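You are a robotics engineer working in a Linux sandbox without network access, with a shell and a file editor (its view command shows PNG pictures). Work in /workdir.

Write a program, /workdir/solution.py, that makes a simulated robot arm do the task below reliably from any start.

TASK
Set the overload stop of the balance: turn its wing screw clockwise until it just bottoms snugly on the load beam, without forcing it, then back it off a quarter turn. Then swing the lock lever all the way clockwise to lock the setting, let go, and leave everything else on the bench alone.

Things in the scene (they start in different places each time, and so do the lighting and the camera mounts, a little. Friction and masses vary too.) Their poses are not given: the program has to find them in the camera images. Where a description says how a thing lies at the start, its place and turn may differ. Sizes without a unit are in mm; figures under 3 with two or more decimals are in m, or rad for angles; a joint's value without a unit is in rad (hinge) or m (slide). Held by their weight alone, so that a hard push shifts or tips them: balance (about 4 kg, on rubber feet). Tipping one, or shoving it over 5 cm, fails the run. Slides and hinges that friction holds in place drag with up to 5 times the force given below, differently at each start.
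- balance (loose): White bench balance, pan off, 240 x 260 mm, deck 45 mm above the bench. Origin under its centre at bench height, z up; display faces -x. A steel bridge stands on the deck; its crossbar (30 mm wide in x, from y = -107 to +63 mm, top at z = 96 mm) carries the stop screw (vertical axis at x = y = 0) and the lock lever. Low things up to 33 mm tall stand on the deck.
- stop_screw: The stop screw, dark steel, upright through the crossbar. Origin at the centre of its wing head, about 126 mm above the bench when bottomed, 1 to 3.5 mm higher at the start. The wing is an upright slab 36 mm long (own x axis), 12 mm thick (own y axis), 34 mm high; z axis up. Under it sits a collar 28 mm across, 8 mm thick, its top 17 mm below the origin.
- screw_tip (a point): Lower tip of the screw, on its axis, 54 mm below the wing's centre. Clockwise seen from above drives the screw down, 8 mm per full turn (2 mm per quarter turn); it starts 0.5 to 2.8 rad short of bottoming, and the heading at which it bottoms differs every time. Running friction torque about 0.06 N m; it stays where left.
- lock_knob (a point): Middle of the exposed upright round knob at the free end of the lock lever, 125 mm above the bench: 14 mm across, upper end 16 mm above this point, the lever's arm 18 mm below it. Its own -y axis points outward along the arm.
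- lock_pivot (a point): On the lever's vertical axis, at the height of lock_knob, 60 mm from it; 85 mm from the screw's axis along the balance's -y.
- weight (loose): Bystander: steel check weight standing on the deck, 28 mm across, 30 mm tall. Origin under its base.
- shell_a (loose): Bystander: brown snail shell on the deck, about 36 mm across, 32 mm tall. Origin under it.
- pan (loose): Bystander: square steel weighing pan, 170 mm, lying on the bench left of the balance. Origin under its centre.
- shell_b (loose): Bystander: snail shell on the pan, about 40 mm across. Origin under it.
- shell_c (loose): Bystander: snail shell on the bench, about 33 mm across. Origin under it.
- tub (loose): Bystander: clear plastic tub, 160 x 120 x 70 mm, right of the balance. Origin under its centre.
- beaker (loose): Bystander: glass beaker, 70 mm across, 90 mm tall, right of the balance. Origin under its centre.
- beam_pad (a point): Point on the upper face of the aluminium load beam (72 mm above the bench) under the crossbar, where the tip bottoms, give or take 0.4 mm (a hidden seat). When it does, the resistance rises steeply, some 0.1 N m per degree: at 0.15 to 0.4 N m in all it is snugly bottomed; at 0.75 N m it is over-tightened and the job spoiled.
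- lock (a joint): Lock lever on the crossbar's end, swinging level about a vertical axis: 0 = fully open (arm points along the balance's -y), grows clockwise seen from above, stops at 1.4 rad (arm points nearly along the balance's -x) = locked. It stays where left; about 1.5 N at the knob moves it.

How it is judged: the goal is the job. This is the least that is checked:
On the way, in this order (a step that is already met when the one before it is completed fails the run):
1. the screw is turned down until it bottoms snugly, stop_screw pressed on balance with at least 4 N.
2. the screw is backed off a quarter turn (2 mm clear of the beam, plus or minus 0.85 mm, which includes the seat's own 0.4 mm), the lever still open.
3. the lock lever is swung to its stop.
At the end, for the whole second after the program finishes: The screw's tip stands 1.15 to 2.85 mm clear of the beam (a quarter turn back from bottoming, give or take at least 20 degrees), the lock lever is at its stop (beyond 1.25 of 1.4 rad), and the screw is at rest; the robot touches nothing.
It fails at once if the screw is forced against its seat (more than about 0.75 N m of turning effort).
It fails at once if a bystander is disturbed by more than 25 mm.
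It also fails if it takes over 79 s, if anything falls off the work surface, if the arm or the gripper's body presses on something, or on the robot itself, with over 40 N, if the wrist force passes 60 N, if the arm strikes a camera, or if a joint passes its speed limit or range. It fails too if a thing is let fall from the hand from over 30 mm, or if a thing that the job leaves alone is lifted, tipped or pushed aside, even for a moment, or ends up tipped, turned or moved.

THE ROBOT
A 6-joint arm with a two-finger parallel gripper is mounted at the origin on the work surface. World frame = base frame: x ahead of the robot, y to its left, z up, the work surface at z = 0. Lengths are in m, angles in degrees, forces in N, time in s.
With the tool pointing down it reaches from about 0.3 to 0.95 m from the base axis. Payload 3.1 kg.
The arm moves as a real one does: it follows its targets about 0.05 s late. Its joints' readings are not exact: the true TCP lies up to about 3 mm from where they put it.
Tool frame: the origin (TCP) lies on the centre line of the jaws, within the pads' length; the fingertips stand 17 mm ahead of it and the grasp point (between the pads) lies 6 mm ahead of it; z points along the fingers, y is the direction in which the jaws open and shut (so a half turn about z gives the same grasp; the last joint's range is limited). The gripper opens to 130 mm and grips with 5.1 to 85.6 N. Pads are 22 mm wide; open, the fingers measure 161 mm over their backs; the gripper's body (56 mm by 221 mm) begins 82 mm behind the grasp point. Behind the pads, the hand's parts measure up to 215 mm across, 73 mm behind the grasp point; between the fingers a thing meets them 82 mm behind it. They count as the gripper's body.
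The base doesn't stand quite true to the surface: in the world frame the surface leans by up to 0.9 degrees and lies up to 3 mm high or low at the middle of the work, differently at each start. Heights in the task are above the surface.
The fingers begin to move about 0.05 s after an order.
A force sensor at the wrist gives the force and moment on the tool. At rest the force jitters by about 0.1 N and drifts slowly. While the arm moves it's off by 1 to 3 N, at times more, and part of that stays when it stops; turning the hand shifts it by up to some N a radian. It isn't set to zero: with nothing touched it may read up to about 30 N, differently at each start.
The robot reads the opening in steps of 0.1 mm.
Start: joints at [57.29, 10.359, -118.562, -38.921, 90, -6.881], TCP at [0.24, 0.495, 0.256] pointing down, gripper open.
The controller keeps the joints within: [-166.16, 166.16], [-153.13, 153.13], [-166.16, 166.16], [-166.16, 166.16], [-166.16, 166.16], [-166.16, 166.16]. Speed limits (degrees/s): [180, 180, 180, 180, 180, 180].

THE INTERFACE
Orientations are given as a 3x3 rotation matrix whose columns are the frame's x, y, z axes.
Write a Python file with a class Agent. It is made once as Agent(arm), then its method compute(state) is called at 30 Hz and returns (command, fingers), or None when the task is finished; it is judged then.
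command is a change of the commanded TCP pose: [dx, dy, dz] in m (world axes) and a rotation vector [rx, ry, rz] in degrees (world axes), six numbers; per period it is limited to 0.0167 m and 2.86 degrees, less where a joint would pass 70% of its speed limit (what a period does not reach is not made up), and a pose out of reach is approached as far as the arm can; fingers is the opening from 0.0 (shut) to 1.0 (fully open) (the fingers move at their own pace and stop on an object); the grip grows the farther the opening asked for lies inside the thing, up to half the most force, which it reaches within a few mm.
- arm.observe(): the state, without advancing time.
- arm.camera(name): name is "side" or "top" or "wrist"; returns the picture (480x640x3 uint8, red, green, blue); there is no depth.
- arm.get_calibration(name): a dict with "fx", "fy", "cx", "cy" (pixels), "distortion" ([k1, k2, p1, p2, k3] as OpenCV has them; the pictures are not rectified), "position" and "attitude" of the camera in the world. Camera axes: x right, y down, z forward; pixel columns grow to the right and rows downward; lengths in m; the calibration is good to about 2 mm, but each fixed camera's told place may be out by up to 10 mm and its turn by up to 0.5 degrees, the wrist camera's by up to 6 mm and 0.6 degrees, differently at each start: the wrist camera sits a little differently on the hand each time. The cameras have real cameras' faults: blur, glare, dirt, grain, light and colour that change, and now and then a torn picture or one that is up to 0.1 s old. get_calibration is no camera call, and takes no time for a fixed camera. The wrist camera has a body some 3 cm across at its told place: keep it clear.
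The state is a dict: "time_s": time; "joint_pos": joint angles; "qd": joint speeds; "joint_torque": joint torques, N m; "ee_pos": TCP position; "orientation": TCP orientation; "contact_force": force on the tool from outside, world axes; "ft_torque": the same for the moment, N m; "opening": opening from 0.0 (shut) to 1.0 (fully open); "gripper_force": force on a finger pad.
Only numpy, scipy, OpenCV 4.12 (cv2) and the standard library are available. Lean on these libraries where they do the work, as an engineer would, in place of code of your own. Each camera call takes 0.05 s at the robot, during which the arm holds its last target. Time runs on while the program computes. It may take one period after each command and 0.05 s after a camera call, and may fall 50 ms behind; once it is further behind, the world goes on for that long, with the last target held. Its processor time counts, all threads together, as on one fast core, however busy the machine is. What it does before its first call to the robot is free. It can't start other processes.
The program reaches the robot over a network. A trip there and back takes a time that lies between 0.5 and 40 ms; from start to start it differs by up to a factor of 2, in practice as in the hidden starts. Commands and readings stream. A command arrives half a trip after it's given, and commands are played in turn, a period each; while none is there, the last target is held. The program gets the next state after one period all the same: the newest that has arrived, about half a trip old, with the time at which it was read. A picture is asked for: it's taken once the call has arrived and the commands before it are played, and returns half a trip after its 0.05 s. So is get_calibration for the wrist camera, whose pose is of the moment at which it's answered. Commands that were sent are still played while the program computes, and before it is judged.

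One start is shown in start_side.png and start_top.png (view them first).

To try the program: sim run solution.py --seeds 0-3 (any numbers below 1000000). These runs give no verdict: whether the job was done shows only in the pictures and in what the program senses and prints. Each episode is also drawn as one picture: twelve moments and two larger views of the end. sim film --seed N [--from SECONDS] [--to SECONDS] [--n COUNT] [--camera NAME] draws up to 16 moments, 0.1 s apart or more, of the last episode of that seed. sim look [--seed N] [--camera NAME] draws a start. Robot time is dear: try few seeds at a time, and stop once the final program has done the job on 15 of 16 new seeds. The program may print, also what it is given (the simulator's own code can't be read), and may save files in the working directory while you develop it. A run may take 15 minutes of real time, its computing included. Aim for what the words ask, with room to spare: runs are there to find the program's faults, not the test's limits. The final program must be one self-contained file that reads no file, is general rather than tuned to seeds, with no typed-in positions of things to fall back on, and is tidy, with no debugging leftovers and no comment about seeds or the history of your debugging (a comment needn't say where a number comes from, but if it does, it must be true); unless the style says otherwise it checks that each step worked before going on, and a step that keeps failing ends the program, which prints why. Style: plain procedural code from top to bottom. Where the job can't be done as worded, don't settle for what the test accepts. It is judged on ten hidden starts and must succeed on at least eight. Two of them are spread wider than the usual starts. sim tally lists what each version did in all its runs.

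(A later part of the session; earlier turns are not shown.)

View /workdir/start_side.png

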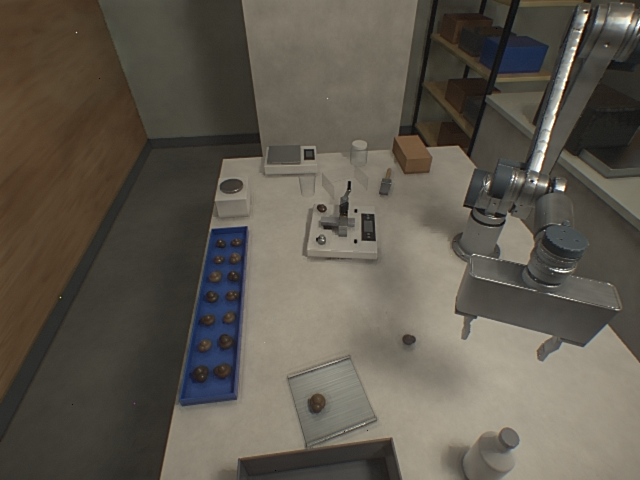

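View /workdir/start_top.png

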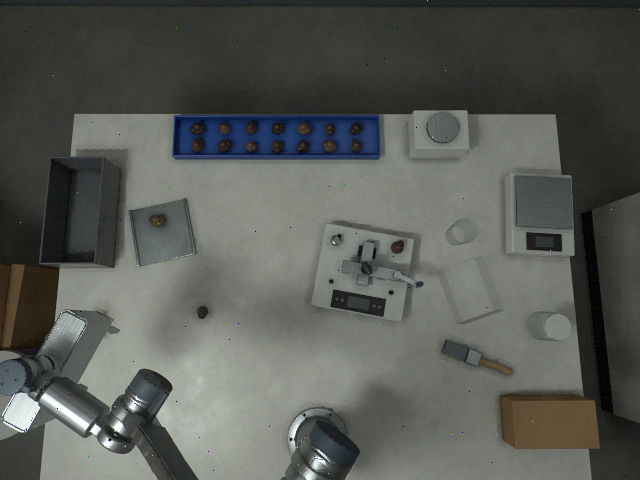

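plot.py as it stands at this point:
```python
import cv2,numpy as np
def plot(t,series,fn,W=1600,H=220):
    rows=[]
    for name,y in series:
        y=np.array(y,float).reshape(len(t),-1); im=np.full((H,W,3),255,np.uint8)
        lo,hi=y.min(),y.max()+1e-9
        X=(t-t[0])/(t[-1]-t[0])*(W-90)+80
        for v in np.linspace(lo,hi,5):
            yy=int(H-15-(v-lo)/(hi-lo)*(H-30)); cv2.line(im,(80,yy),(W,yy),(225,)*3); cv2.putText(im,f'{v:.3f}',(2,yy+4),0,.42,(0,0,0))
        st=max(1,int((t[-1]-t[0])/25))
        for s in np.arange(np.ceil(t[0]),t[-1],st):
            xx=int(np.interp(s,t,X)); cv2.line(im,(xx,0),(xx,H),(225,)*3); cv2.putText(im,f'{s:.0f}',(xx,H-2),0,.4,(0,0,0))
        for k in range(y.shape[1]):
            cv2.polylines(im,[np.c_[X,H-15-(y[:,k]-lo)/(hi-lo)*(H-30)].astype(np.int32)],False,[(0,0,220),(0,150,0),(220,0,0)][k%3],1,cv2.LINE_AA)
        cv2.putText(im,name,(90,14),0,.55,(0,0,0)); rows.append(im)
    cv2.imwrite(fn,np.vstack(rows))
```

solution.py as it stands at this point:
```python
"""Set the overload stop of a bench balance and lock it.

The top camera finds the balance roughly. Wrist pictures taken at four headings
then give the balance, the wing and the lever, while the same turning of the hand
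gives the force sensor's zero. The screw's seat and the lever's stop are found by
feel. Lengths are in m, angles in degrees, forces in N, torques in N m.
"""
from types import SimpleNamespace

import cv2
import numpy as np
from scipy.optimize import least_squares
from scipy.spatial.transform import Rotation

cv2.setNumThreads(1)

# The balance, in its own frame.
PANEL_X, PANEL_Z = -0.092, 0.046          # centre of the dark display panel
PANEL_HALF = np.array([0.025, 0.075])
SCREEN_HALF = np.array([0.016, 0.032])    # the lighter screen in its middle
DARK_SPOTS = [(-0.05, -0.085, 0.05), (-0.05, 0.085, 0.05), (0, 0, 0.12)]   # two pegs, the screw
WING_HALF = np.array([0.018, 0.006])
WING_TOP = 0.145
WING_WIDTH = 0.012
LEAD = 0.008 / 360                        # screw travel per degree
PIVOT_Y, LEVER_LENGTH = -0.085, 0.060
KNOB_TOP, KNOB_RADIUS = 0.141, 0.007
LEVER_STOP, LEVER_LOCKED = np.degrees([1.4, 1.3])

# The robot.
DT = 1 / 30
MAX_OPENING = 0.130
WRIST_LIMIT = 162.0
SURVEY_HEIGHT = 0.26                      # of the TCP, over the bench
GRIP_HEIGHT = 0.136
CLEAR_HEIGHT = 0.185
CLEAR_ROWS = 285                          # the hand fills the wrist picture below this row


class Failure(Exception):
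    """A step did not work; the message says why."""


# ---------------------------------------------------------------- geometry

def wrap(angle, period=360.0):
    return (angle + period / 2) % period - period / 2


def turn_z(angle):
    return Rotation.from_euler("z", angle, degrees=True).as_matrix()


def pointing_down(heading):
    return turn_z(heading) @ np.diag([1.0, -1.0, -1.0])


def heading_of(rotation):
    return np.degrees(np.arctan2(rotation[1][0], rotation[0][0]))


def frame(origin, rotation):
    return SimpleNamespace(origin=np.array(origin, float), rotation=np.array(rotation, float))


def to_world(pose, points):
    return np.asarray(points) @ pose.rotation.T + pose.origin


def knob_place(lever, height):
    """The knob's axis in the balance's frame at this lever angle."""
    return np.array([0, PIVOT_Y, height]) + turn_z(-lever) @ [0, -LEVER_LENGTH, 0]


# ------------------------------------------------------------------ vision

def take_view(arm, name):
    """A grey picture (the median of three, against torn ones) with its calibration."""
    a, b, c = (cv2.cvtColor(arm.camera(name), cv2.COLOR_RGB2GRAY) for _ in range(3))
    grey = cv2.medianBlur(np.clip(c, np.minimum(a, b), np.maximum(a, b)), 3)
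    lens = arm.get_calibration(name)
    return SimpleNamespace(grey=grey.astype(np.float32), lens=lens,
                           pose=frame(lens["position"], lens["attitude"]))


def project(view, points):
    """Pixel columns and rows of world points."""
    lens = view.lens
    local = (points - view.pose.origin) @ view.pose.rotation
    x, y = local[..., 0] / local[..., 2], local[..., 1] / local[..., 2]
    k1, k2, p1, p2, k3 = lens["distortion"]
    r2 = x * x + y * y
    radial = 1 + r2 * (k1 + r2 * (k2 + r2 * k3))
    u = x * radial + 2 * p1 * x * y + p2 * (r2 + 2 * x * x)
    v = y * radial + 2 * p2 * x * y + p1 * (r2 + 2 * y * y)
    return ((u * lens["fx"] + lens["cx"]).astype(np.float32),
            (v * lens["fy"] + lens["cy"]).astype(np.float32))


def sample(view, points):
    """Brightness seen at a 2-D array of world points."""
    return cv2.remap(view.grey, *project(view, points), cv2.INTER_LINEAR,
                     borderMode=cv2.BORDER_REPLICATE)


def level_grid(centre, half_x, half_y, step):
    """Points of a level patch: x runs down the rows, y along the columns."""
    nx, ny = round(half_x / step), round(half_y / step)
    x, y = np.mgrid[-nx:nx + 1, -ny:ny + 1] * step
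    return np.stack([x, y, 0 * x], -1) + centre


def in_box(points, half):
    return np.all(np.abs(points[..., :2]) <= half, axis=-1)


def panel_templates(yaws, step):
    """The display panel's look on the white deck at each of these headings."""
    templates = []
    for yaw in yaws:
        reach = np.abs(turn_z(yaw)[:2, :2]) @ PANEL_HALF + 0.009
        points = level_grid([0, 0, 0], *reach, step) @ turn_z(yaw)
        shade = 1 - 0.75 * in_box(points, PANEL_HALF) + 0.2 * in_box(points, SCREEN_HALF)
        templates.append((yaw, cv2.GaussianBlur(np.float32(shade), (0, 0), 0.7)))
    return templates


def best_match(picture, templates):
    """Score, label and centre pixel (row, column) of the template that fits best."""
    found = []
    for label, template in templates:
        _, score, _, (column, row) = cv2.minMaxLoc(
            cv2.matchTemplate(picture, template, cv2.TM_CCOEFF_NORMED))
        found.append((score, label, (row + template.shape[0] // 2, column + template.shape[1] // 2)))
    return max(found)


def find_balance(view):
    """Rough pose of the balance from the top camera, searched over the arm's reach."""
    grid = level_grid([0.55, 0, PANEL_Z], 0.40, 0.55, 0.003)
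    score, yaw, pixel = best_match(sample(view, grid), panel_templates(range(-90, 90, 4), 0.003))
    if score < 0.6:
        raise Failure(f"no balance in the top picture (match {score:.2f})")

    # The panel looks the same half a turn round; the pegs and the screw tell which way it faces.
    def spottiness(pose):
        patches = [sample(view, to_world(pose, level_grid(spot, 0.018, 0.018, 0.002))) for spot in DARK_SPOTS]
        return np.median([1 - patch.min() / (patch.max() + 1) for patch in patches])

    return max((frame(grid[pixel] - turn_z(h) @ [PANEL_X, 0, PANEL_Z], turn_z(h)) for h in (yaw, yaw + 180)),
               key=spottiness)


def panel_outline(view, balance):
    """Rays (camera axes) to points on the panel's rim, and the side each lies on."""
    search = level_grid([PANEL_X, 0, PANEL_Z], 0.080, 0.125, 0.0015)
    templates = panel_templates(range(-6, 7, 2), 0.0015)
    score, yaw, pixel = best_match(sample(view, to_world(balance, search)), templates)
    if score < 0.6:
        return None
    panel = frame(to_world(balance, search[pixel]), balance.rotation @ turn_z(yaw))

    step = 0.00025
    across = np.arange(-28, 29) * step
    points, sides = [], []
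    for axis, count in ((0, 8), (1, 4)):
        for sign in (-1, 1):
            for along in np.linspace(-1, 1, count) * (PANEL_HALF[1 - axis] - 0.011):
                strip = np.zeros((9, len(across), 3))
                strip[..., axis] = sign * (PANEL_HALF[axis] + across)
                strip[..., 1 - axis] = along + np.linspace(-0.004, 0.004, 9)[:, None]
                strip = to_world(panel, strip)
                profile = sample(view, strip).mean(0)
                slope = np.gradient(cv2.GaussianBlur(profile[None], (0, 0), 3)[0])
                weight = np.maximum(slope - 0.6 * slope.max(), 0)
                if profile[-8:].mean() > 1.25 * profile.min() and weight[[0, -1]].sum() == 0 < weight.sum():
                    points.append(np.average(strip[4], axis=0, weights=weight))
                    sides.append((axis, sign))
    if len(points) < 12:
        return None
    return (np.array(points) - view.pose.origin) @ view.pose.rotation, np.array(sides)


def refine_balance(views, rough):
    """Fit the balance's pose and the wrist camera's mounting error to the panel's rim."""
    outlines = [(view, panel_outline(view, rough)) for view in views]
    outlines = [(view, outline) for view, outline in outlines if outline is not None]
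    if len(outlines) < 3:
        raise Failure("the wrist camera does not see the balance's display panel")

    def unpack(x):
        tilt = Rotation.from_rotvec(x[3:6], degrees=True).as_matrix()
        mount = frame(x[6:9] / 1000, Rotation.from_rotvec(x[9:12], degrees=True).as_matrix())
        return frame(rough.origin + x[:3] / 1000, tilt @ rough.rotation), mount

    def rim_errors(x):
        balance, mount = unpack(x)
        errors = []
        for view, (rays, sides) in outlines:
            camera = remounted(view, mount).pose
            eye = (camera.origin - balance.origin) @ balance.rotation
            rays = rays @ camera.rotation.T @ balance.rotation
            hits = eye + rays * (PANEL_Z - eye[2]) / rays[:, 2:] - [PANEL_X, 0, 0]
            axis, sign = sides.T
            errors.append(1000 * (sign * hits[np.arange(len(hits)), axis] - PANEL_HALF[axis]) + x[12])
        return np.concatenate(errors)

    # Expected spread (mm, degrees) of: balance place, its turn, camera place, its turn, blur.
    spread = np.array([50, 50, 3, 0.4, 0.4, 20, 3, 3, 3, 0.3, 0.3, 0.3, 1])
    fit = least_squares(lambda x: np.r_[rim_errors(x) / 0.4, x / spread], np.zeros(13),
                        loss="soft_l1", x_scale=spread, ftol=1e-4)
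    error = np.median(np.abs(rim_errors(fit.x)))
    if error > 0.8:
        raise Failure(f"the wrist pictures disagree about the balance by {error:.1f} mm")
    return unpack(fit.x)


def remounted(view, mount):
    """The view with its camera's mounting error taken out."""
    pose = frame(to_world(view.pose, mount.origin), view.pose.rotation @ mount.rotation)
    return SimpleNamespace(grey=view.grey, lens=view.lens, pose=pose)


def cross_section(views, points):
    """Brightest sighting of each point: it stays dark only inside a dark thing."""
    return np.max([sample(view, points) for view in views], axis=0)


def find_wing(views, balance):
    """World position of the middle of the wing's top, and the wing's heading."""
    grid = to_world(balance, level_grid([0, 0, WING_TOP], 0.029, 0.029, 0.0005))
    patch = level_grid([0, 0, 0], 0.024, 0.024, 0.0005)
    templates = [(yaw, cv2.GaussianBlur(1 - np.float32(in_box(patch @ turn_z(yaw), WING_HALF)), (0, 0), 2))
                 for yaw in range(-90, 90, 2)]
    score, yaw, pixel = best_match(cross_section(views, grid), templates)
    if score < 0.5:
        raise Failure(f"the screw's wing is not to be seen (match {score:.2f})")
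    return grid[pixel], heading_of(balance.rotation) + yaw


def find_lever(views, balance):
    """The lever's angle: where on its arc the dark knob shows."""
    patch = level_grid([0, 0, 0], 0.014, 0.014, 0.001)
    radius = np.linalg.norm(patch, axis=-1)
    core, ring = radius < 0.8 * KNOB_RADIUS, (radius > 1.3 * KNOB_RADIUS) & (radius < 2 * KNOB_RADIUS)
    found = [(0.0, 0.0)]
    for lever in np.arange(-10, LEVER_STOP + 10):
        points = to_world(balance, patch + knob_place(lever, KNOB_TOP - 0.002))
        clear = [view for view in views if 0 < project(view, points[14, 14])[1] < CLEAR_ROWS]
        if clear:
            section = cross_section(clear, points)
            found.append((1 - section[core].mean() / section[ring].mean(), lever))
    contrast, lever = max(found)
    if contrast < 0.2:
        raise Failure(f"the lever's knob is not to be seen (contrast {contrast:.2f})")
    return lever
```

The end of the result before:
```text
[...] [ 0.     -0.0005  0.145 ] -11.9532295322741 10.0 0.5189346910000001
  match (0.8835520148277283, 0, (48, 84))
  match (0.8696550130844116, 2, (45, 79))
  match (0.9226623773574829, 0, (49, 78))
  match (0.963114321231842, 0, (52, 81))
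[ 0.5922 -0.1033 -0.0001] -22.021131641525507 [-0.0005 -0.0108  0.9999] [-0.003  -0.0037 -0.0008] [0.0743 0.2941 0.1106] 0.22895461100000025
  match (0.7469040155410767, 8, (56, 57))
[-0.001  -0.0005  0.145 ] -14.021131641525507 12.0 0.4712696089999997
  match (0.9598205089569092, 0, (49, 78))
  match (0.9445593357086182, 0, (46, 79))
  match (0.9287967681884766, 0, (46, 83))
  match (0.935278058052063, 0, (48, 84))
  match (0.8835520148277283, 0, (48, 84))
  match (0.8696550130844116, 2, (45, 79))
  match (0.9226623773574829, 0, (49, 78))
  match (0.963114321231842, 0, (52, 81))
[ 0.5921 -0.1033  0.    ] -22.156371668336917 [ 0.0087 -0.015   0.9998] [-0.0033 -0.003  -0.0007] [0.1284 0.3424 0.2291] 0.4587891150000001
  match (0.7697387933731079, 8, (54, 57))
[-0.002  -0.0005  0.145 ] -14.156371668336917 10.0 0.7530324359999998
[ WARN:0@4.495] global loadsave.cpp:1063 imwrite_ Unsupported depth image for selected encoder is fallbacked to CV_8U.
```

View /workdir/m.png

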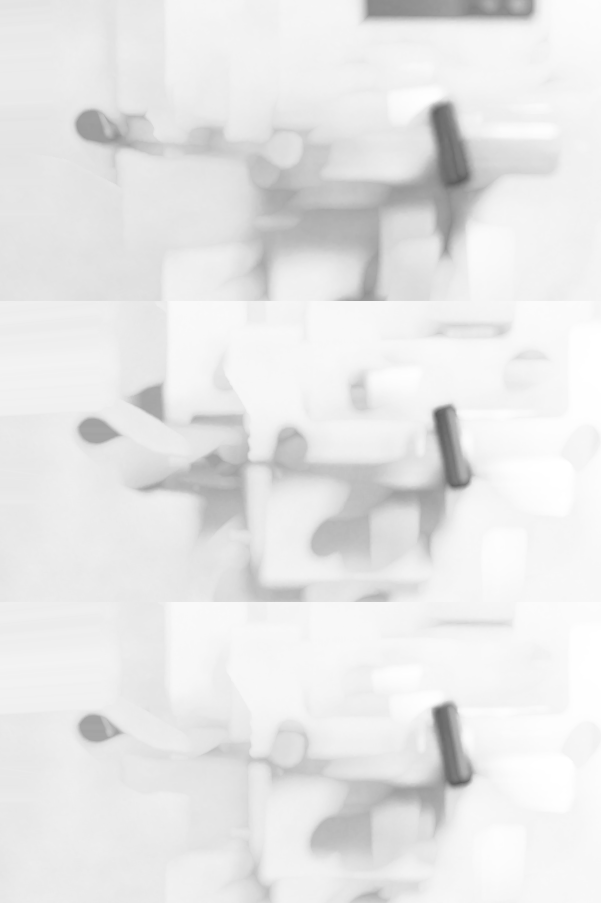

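```bash
cd /workdir; cat >> solution.py <<'E'


# ------------------------------------------------------ sensing and motion

def hand_heading(bot):
    """Heading of the tool's x axis, unwrapped so that it follows the last joint."""
    joints = bot.state["joint_pos"]
    rough = joints[0] - joints[5]
    return rough + wrap(heading_of(bot.state["orientation"]) - rough)


def wrist_angle(bot, heading=None):
    """The last joint's angle, now or with the hand at this heading. It grows clockwise."""
    joints = bot.state["joint_pos"]
    return joints[5] if heading is None else joints[0] - heading


def zero_terms(state):
    """The force sensor's zero is a constant plus a sinusoid of the hand's heading."""
    return np.array([1, state["orientation"][0][0], state["orientation"][1][0]])


def raw_load(state):
    return np.r_[state["contact_force"], state["ft_torque"][2]]


def fit_zero(bot, states):
    bot.zero = np.linalg.lstsq([zero_terms(s) for s in states], [raw_load(s) for s in states], rcond=None)[0]


def load(bot, count=1):
    """Force on the hand and torque against clockwise turning, over the last readings."""
    return np.mean([raw_load(s) - zero_terms(s) @ bot.zero for s in bot.history[-count:]], axis=0)


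def force(bot, count=1):
    return load(bot, count)[:3]


def torque(bot, count=1):
    return load(bot, count)[3]


def tare(bot):
    yield from wait(bot, 0.3)
    bot.zero[0] += load(bot, 9)


def step(bot, shift=(0, 0, 0), turn=0.0, tilt=(0, 0)):
    """One control period."""
    yield np.r_[shift, tilt, turn], bot.opening / MAX_OPENING


def wait(bot, seconds):
    for _ in range(round(seconds / DT)):
        yield from step(bot)


def ramp(seconds):
    """Shares of a move per period: steady for about this long, with gentle ends."""
    shares = np.convolve(np.ones(int(seconds / DT) + 1), np.hanning(12)[1:-1])
    return shares / shares.sum()


def move(bot, position, heading, speed=0.3, max_force=np.inf):
    """Move straight to a pose with the tool pointing down, and settle there."""
    for _ in range(3):
        shift = position - bot.state["ee_pos"]
        turn = heading - hand_heading(bot)
        if np.linalg.norm(shift) < 0.001 and abs(turn) < 0.5:
            return
        upright = pointing_down(hand_heading(bot)) @ np.transpose(bot.state["orientation"])
        yield from step(bot, tilt=Rotation.from_matrix(upright).as_rotvec(degrees=True)[:2])
        for share in ramp(max(np.linalg.norm(shift) / speed, abs(turn) / 80)):
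            if np.linalg.norm(force(bot, 2)) > max_force:
                raise Failure("the fingers met something on the way")
            yield from step(bot, shift * share, turn * share)
        yield from wait(bot, 0.25)
    if np.linalg.norm(position - bot.state["ee_pos"]) > 0.003:
        raise Failure("the arm cannot reach its target")


def set_opening(bot, opening):
    bot.opening = opening
    for _ in range(45):
        yield from step(bot)
        if abs(bot.state["opening"] * MAX_OPENING - opening) < 0.002:
            return
    raise Failure("the fingers do not follow")


def at_height(balance, point, height):
    return np.array([point[0], point[1], balance.origin[2] + height])


def look_around(bot, position, headings):
    """Wrist views from one place with the hand at each of these headings."""
    views = []
    for heading in headings:
        yield from move(bot, position, heading)
        views.append(take_view(bot.arm, "wrist"))
    return views


# --------------------------------------------------------------- the screw

def turn_screw(bot, angle):
    """One period of turning clockwise, following the thread and yielding to side loads."""
    push = force(bot, 2)
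    push -= np.clip(push, -0.5, 0.5)
    give = np.clip(COMPLIANCE * push, -0.004, 0.004) * DT
    yield from step(bot, give + [0, 0, -LEAD * angle], -angle)


def check_grip(bot):
    width = bot.state["opening"] * MAX_OPENING
    if abs(width - WING_WIDTH) > 0.0025 or bot.state["gripper_force"] < 5:
        raise Failure(f"the wing is not flat between the pads (opening {1000 * width:.1f} mm)")
    if np.linalg.norm(force(bot, 3)) > 25:
        raise Failure("the hand is straining against the screw")


def grip_wing(bot):
    """Close slowly on the wing, letting it centre the hand."""
    yield from set_opening(bot, 0.022)
    yield from tare(bot)
    for opening in np.linspace(0.022, 0.004, 45):
        bot.opening = opening
        yield from turn_screw(bot, 0)
    for _ in range(10):
        yield from turn_screw(bot, 0)
    check_grip(bot)


def regrip_wing(bot, turn):
    """Let go, turn the hand round the wing by half a turn either way, and grip again."""
    position, heading = np.array(bot.state["ee_pos"]), hand_heading(bot)
    yield from set_opening(bot, 0.056)
    yield from move(bot, position, heading + turn, max_force=8)
    yield from grip_wing(bot)


def loosen(bot, angle):
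    """Turn the screw anticlockwise, gripping anew if the last joint runs out."""
    while angle > 1:
        if wrist_angle(bot) < 2 - WRIST_LIMIT:
            yield from regrip_wing(bot, -180)
        start = hand_heading(bot)
        stroke = min(angle, wrist_angle(bot) + WRIST_LIMIT)
        for share in ramp(stroke / 30):
            yield from turn_screw(bot, -stroke * share)
            check_grip(bot)
            if abs(torque(bot, 3)) > TORQUE_LIMIT:
                raise Failure("the screw jams as it is backed off")
        yield from wait(bot, 0.25)
        angle -= hand_heading(bot) - start


def bottom_screw(bot):
    """Turn the screw down until it is snug on its seat. Returns the torque then."""
    running = []
    turned = 0.0
    while turned < 270:
        if wrist_angle(bot) > WRIST_LIMIT:
            yield from loosen(bot, 15)
            yield from regrip_wing(bot, 180)
        yield from turn_screw(bot, TURN_SPEED * DT)
        turned += TURN_SPEED * DT
        check_grip(bot)
        if torque(bot, 2) > TORQUE_LIMIT:
            raise Failure("the screw is too stiff to feel its seat")
        if turned > 5:
            running.append(torque(bot))
        if len(running) < 15:
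            continue
        friction = np.median(running[-60:])
        if torque(bot, 2) < friction + 0.05:
            continue

        # The torque is rising: stop, then creep on. Only the seat makes it go on rising.
        snug = max(0.24, friction + 0.08)
        yield from step(bot, turn=TURN_SPEED * DT)
        yield from wait(bot, 0.2)
        for _ in range(round(5 / (CREEP_SPEED * DT))):
            if torque(bot, 3) > snug:
                yield from wait(bot, 0.3)
                return torque(bot, 5)
            yield from turn_screw(bot, CREEP_SPEED * DT)
            turned += CREEP_SPEED * DT
    raise Failure("the screw turns on and on without bottoming")


# --------------------------------------------------------------- the lever

def swing_lever(bot, balance, lever):
    """Take the knob loosely between the pads and carry it round until it meets its stop."""
    def place(angle, height=GRIP_HEIGHT):
        return to_world(balance, knob_place(angle, height))

    def resistance(angle):
        return force(bot, 3) @ balance.rotation @ turn_z(-angle)[:, 0]

    along_arm = heading_of(balance.rotation) - 90 - lever
    heading = min((along_arm + 180 * k for k in range(-3, 4)
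                   if -WRIST_LIMIT + 15 < wrist_angle(bot, along_arm + 180 * k) < WRIST_LIMIT - 105),
                  key=lambda h: abs(h - hand_heading(bot)))
    bot.opening = 0.044
    yield from move(bot, place(lever, CLEAR_HEIGHT), heading)
    yield from tare(bot)
    yield from move(bot, place(lever), heading, speed=0.05, max_force=6)
    yield from set_opening(bot, 2 * (KNOB_RADIUS + KNOB_PLAY))

    sweep = max(LEVER_STOP - 3 - lever, 0)
    quick = sweep * ramp(sweep / 30)
    slow = np.full(round(14 / (LEVER_CREEP * DT)), LEVER_CREEP * DT)
    drag, limit = [], 12
    for count, turn in enumerate(np.r_[quick, slow]):
        if count < len(quick):
            drag.append(resistance(lever))
        else:
            limit = np.median(drag) + 3
        if resistance(lever) > limit:
            break
        yield from step(bot, place(lever + turn) - place(lever), -turn)
        lever += turn
    yield from step(bot, place(lever - 1) - place(lever))
    yield from set_opening(bot, 0.044)
    yield from move(bot, place(lever - 1, CLEAR_HEIGHT), hand_heading(bot))


# ----------------------------------------------------------------- the job

def do_job(bot):
    # Find the balance, then look at it closely from four sides.
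    rough = find_balance(take_view(bot.arm, "top"))
    lookout = rough.origin + [0, 0, SURVEY_HEIGHT]
    bearing = np.degrees(np.arctan2(lookout[1], lookout[0]))
    yield from move(bot, lookout, bearing - 135)
    arrival = len(bot.history)
    views = yield from look_around(bot, lookout, bearing + np.array([-135, -45, 45, 135]))
    fit_zero(bot, bot.history[arrival:])
    balance, mount = refine_balance(views, rough)
    views = [remounted(view, mount) for view in views]
    wing, wing_heading = find_wing(views, balance)
    lever = find_lever(views, balance)

    # Grip the wing with the last joint wound back, so that it has room to turn clockwise.
    middle = bot.state["joint_pos"][0] + WRIST_LIMIT - 90
    heading = middle + wrap(wing_heading - middle, 180)
    bot.opening = 0.050
    yield from move(bot, at_height(balance, wing, CLEAR_HEIGHT), heading)
    yield from tare(bot)
    yield from move(bot, at_height(balance, wing, GRIP_HEIGHT), heading, speed=0.05, max_force=6)
    yield from grip_wing(bot)

    # Bottom the screw and back it off a quarter turn.
    snug = yield from bottom_screw(bot)
    print(f"screw bottomed at {snug:.2f} N m")
    yield from loosen(bot, 92)
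    yield from set_opening(bot, 0.044)
    yield from move(bot, at_height(balance, wing, CLEAR_HEIGHT), hand_heading(bot))

    # Lock the lever, and see that it is locked.
    for _ in range(2):
        yield from swing_lever(bot, balance, lever)
        bot.opening = MAX_OPENING
        heading = hand_heading(bot)
        views = yield from look_around(bot, lookout, [heading, heading + np.copysign(90, wrist_angle(bot))])
        lever = find_lever([remounted(view, mount) for view in views], balance)
        if lever > LEVER_LOCKED:
            print(f"lever locked at {np.radians(lever):.2f} rad")
            return
    raise Failure("the lever does not reach its stop")


def run(bot):
    """Do the job; if a step fails, say why, let go and lift the hand clear."""
    try:
        yield from do_job(bot)
    except Failure as failure:
        print(f"stopped: {failure}")
        bot.opening = max(bot.opening, 0.044)
        yield from wait(bot, 0.5)
        for share in ramp(0.5):
            yield from step(bot, [0, 0, 0.06 * share])


class Agent:
    def __init__(self, arm):
        self.bot = SimpleNamespace(arm=arm, state=None, history=[], opening=MAX_OPENING, zero=np.zeros((3, 4)))
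        self.commands = run(self.bot)

    def compute(self, state):
        self.bot.state = state
        self.bot.history.append(state)
        return next(self.commands, None)
E
python3 - <<'E'
s=open('/workdir/solution.py').read()
s=s.replace('''below this row
''','''below this row

# Working by feel.
COMPLIANCE = 0.0002                       # m/s that the hand gives per N
TURN_SPEED, CREEP_SPEED = 8.0, 1.5        # degrees/s, of the screw
TORQUE_LIMIT = 0.55
KNOB_PLAY = 0.003                         # between the knob and each pad
LEVER_CREEP = 3.0                         # degrees/s
''')
open('/workdir/solution.py','w').write(s)
E
cat > tail.py <<'E'

import pickle as _pk, time as _tm, inspect as _in
_D=dict(views=[],cmd=[],ev=[])
def _spy(name):
    f=globals()[name]
    if _in.isgeneratorfunction(f):
        def g(bot,*a,**k):
            i=len(bot.history)-1; r=yield from f(bot,*a,**k)
            _D['ev'].append((name,i,len(bot.history)-1,bot.zero.copy())); return r
    else:
        def g(*a):
            r=f(*a); _D['views'].append((name,r)); return r
    globals()[name]=g
for _n in 'take_view find_balance refine_balance find_wing find_lever grip_wing bottom_screw loosen regrip_wing swing_lever'.split(): _spy(_n)
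_A=Agent
class Agent(_A):
    def compute(s,st):
        r=_A.compute(s,st); _D['cmd'].append(r)
        if r is None:
            _D['hist']=s.bot.history; _D['zero']=s.bot.zero
            fn=f'd/run_{_tm.time_ns()%10**14}_{abs(hash(float(s.bot.history[0]["contact_force"][0])))%1000}.pk'
            for n,v in _D['views']:
                if n=='take_view': v.grey=v.grey.astype('u1')
            _pk.dump(_D,open(fn,'wb')); print(fn)
        return r
E
cat > go.sh <<'E'
cat solution.py tail.py > dbg.py; sim run dbg.py --seeds $1
E
cat > pl.py <<'E'
import sys,pickle
from solution import *
from plot import plot
np.set_printoptions(precision=4,suppress=True)
D=pickle.load(open(sys.argv[1],'rb'));H=D['hist']
g=lambda k:np.array([s[k] for s in H]);t=g('time_s')
for e in D['ev']:print(e[0],t[e[1]],t[e[2]])
for n,v in D['views']:
    if n!='take_view':print(n,v)
z=([e[3] for e in D['ev']]+[D['zero']])[0]
L=np.array([raw_load(s)-zero_terms(s)@z for s in H])
t0,t1=(float(sys.argv[2]),float(sys.argv[3])) if len(sys.argv)>2 else (10,99)
m=(t>t0)&(t<t1);p=g('ee_pos')[m]
plot(t[m],[('j6',g('joint_pos')[m,5]),('F',L[m,:3]),('Mz',L[m,3]),('Mxy',g('ft_torque')[m,:2]),('pos',(p-p[0])*1000),('open',np.minimum(g('opening')[m]*130,25)),('gf',g('gripper_force')[m])],'m.png')
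E
bash go.sh 0; python3 pl.py $(ls -t d/run*|head -1)
```

View /workdir/m.png

```text
seed 0: ran (56.01 s, 0.23 s of it while the program computed)
  peaks (forces smoothed over 0.04 s; joint_speed as a share of its limit): {'wrist_N': 10.35, 'joint_speed': 0.54}
  printed:
    screw bottomed at 0.25 N m
    lever locked at 1.40 rad
    d/run_17315062936558_726.pk
seed 0 drawn, picture: /workdir/pics/film_3_0.png
1 run
grip_wing 17.9 20.3
bottom_screw 20.3 32.7333
loosen 32.7333 36.4
swing_lever 38.0667 51.4
find_balance namespace(origin=array([ 0.5993, -0.1035,  0.    ]), rotation=array([[ 0.9272,  0.3746,  0.    ],
       [-0.3746,  0.9272, -0.    ],
       [-0.    ,  0.    ,  1.    ]]))
refine_balance (namespace(origin=array([ 0.5925, -0.1036,  0.0002]), rotation=array([[ 0.9277,  0.3732,  0.0004],
       [-0.3732,  0.9277, -0.002 ],
       [-0.0011,  0.0017,  1.    ]])), namespace(origin=array([-0.004 , -0.0029, -0.0007]), rotation=array([[ 1.    , -0.0026,  0.0077],
       [ 0.0026,  1.    , -0.0035],
       [-0.0077,  0.0035,  1.    ]])))
find_wing (array([ 0.5927, -0.105 ,  0.1452]), np.float64(-11.915069035439494))
find_lever 8.0
find_lever 80.0
```

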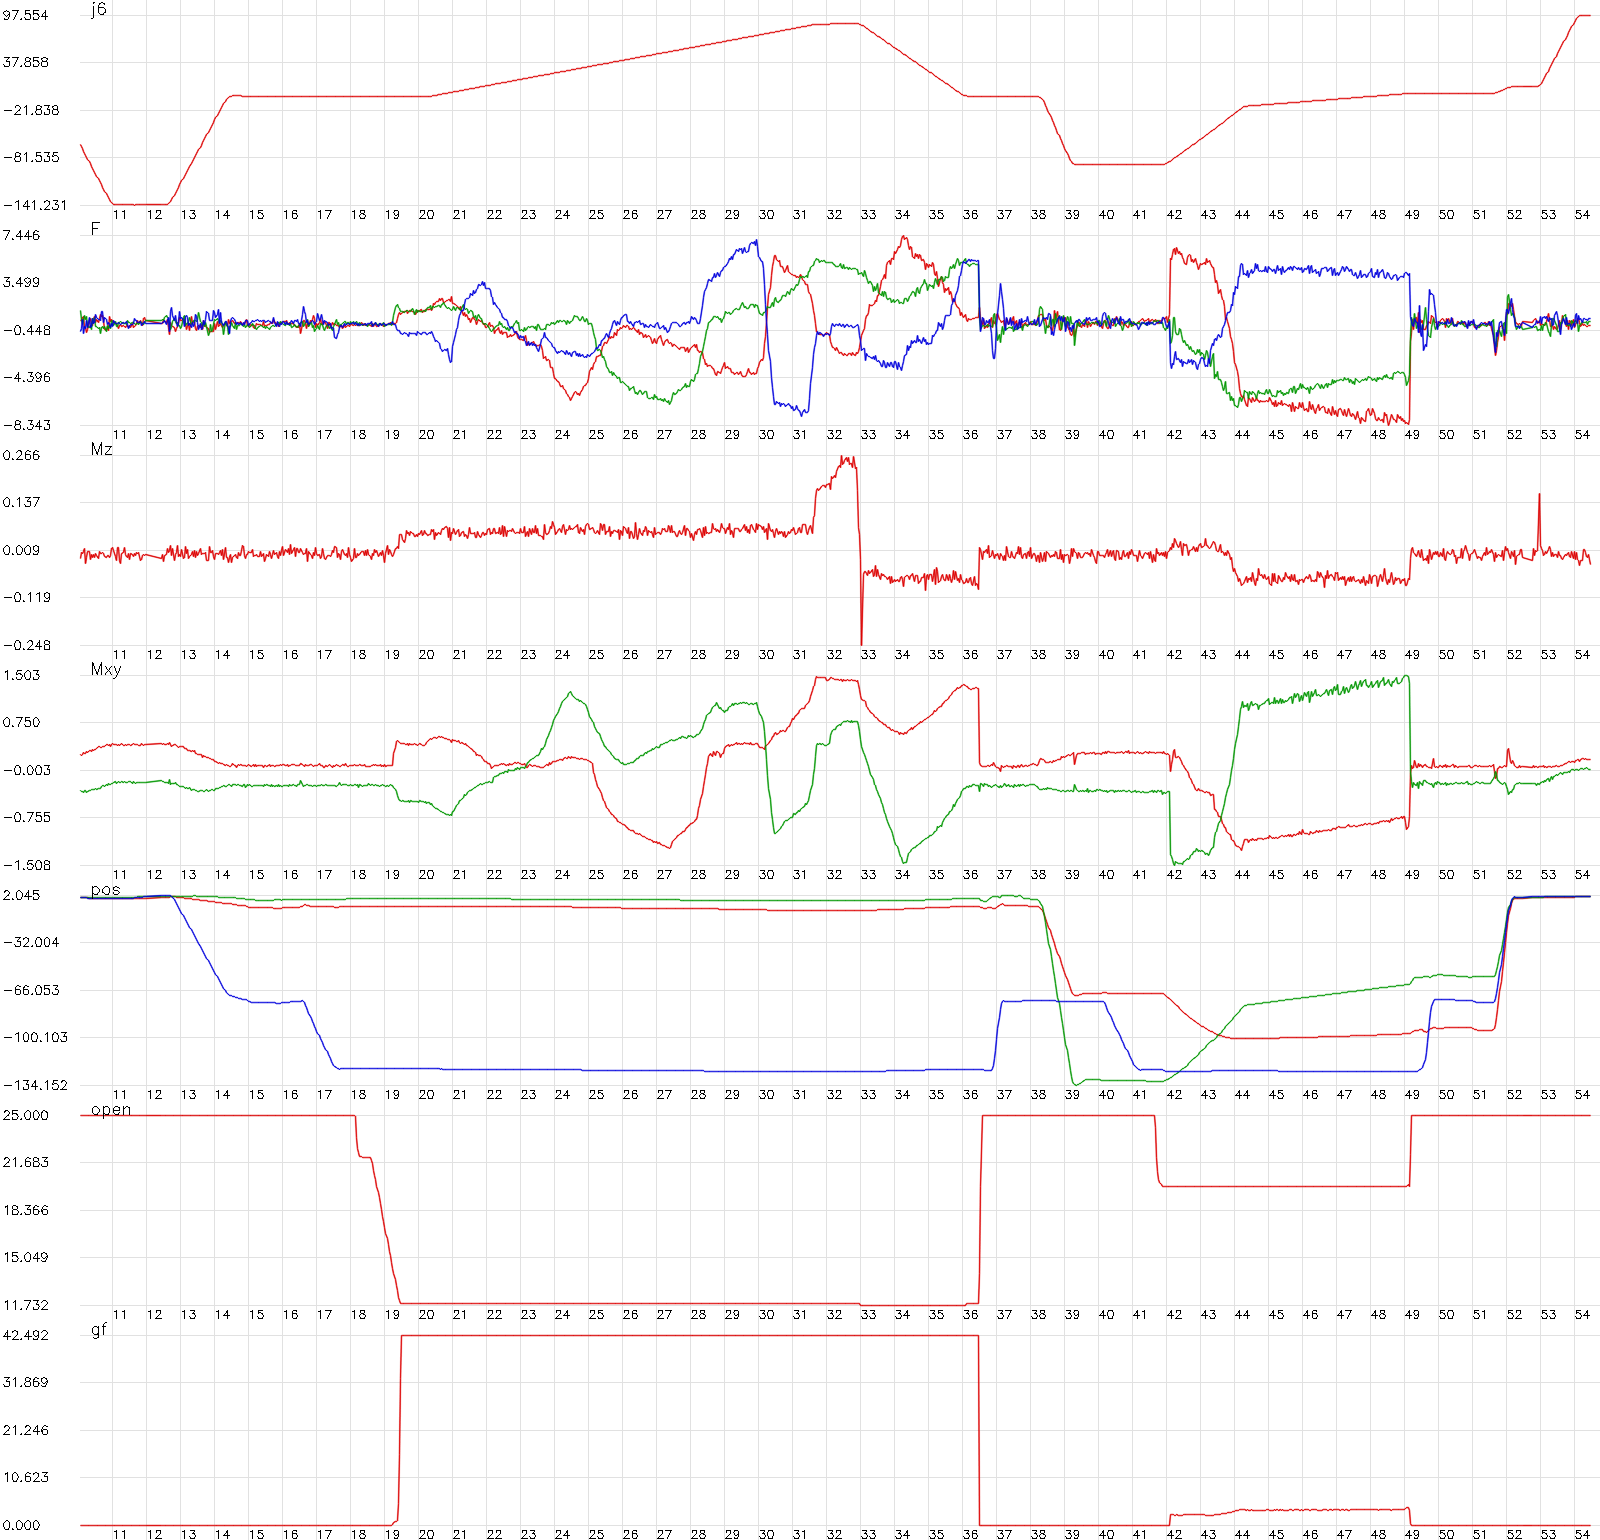

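```bash
cd /workdir; cat > a4.py <<'E'
import sys,pickle
from solution import *
from plot import plot
np.set_printoptions(precision=4,suppress=True)
D=pickle.load(open(sys.argv[1],'rb'));H=D['hist']
V=[v for n,v in D['views'] if n=='take_view'][1:]
for v in V:v.grey=v.grey.astype('f4')
B,M=[v for n,v in D['views'] if n=='refine_balance'][0]
o=[sample(remounted(v,M),to_world(B,level_grid([0,0,.046],.15,.2,.0007))) for v in V]
for v in V:
    r,s=panel_outline(remounted(v,M),B);c=remounted(v,M).pose
    e=(c.origin-B.origin)@B.rotation;r=r@c.rotation.T@B.rotation;h=e+r*(PANEL_Z-e[2])/r[:,2:]-[PANEL_X,0,0]
    print([round(1000*np.median(h[(s==k).all(1),k[0]]),1) for k in [(0,-1),(0,1),(1,-1),(1,1)]])
cv2.imwrite('m2.png',np.vstack([np.hstack(o[:3]),np.hstack(o[3:6])]).astype('u1'))
g=lambda k:np.array([s[k] for s in H]);t=g('time_s')
C=np.cumsum([c[0][:3] for c in D['cmd'][:-1]],0);C=np.vstack([0*C[:1],C]);p=g('ee_pos');E=p-C;E-=E[np.argmin(abs(t-17.9))]
q=(p-B.origin)@B.rotation-[0,PIVOT_Y,0];ang=np.degrees(np.arctan2(-q[:,0],-q[:,1]));m=t>16
L=np.array([raw_load(s)-zero_terms(s)@D['zero'] for s in H])
plot(t[m],[('meas-cmd',np.clip(E[m]*1000,-8,8)),('F',L[m,:3]),('ang',np.clip(ang[m],0,100)),('rad',np.clip(np.hypot(q[m,0],q[m,1]),.055,.065)*1000)],'m.png',H=300)
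E
python3 a4.py $(ls -t d/run*|head -1)
```

View /workdir/m.png

View /workdir/m2.png

```text
[np.float64(-23.4), np.float64(23.5), np.float64(-74.1), np.float64(73.6)]
[np.float64(-24.0), np.float64(23.9), np.float64(-73.7), np.float64(73.6)]
[np.float64(-23.8), np.float64(23.6), np.float64(-73.6), np.float64(73.8)]
[np.float64(-23.9), np.float64(24.2), np.float64(-73.7), np.float64(74.1)]
[np.float64(-24.0), np.float64(24.0), np.float64(-73.2), np.float64(73.7)]
[np.float64(-23.2), np.float64(23.6), np.float64(-73.8), np.float64(73.9)]
```

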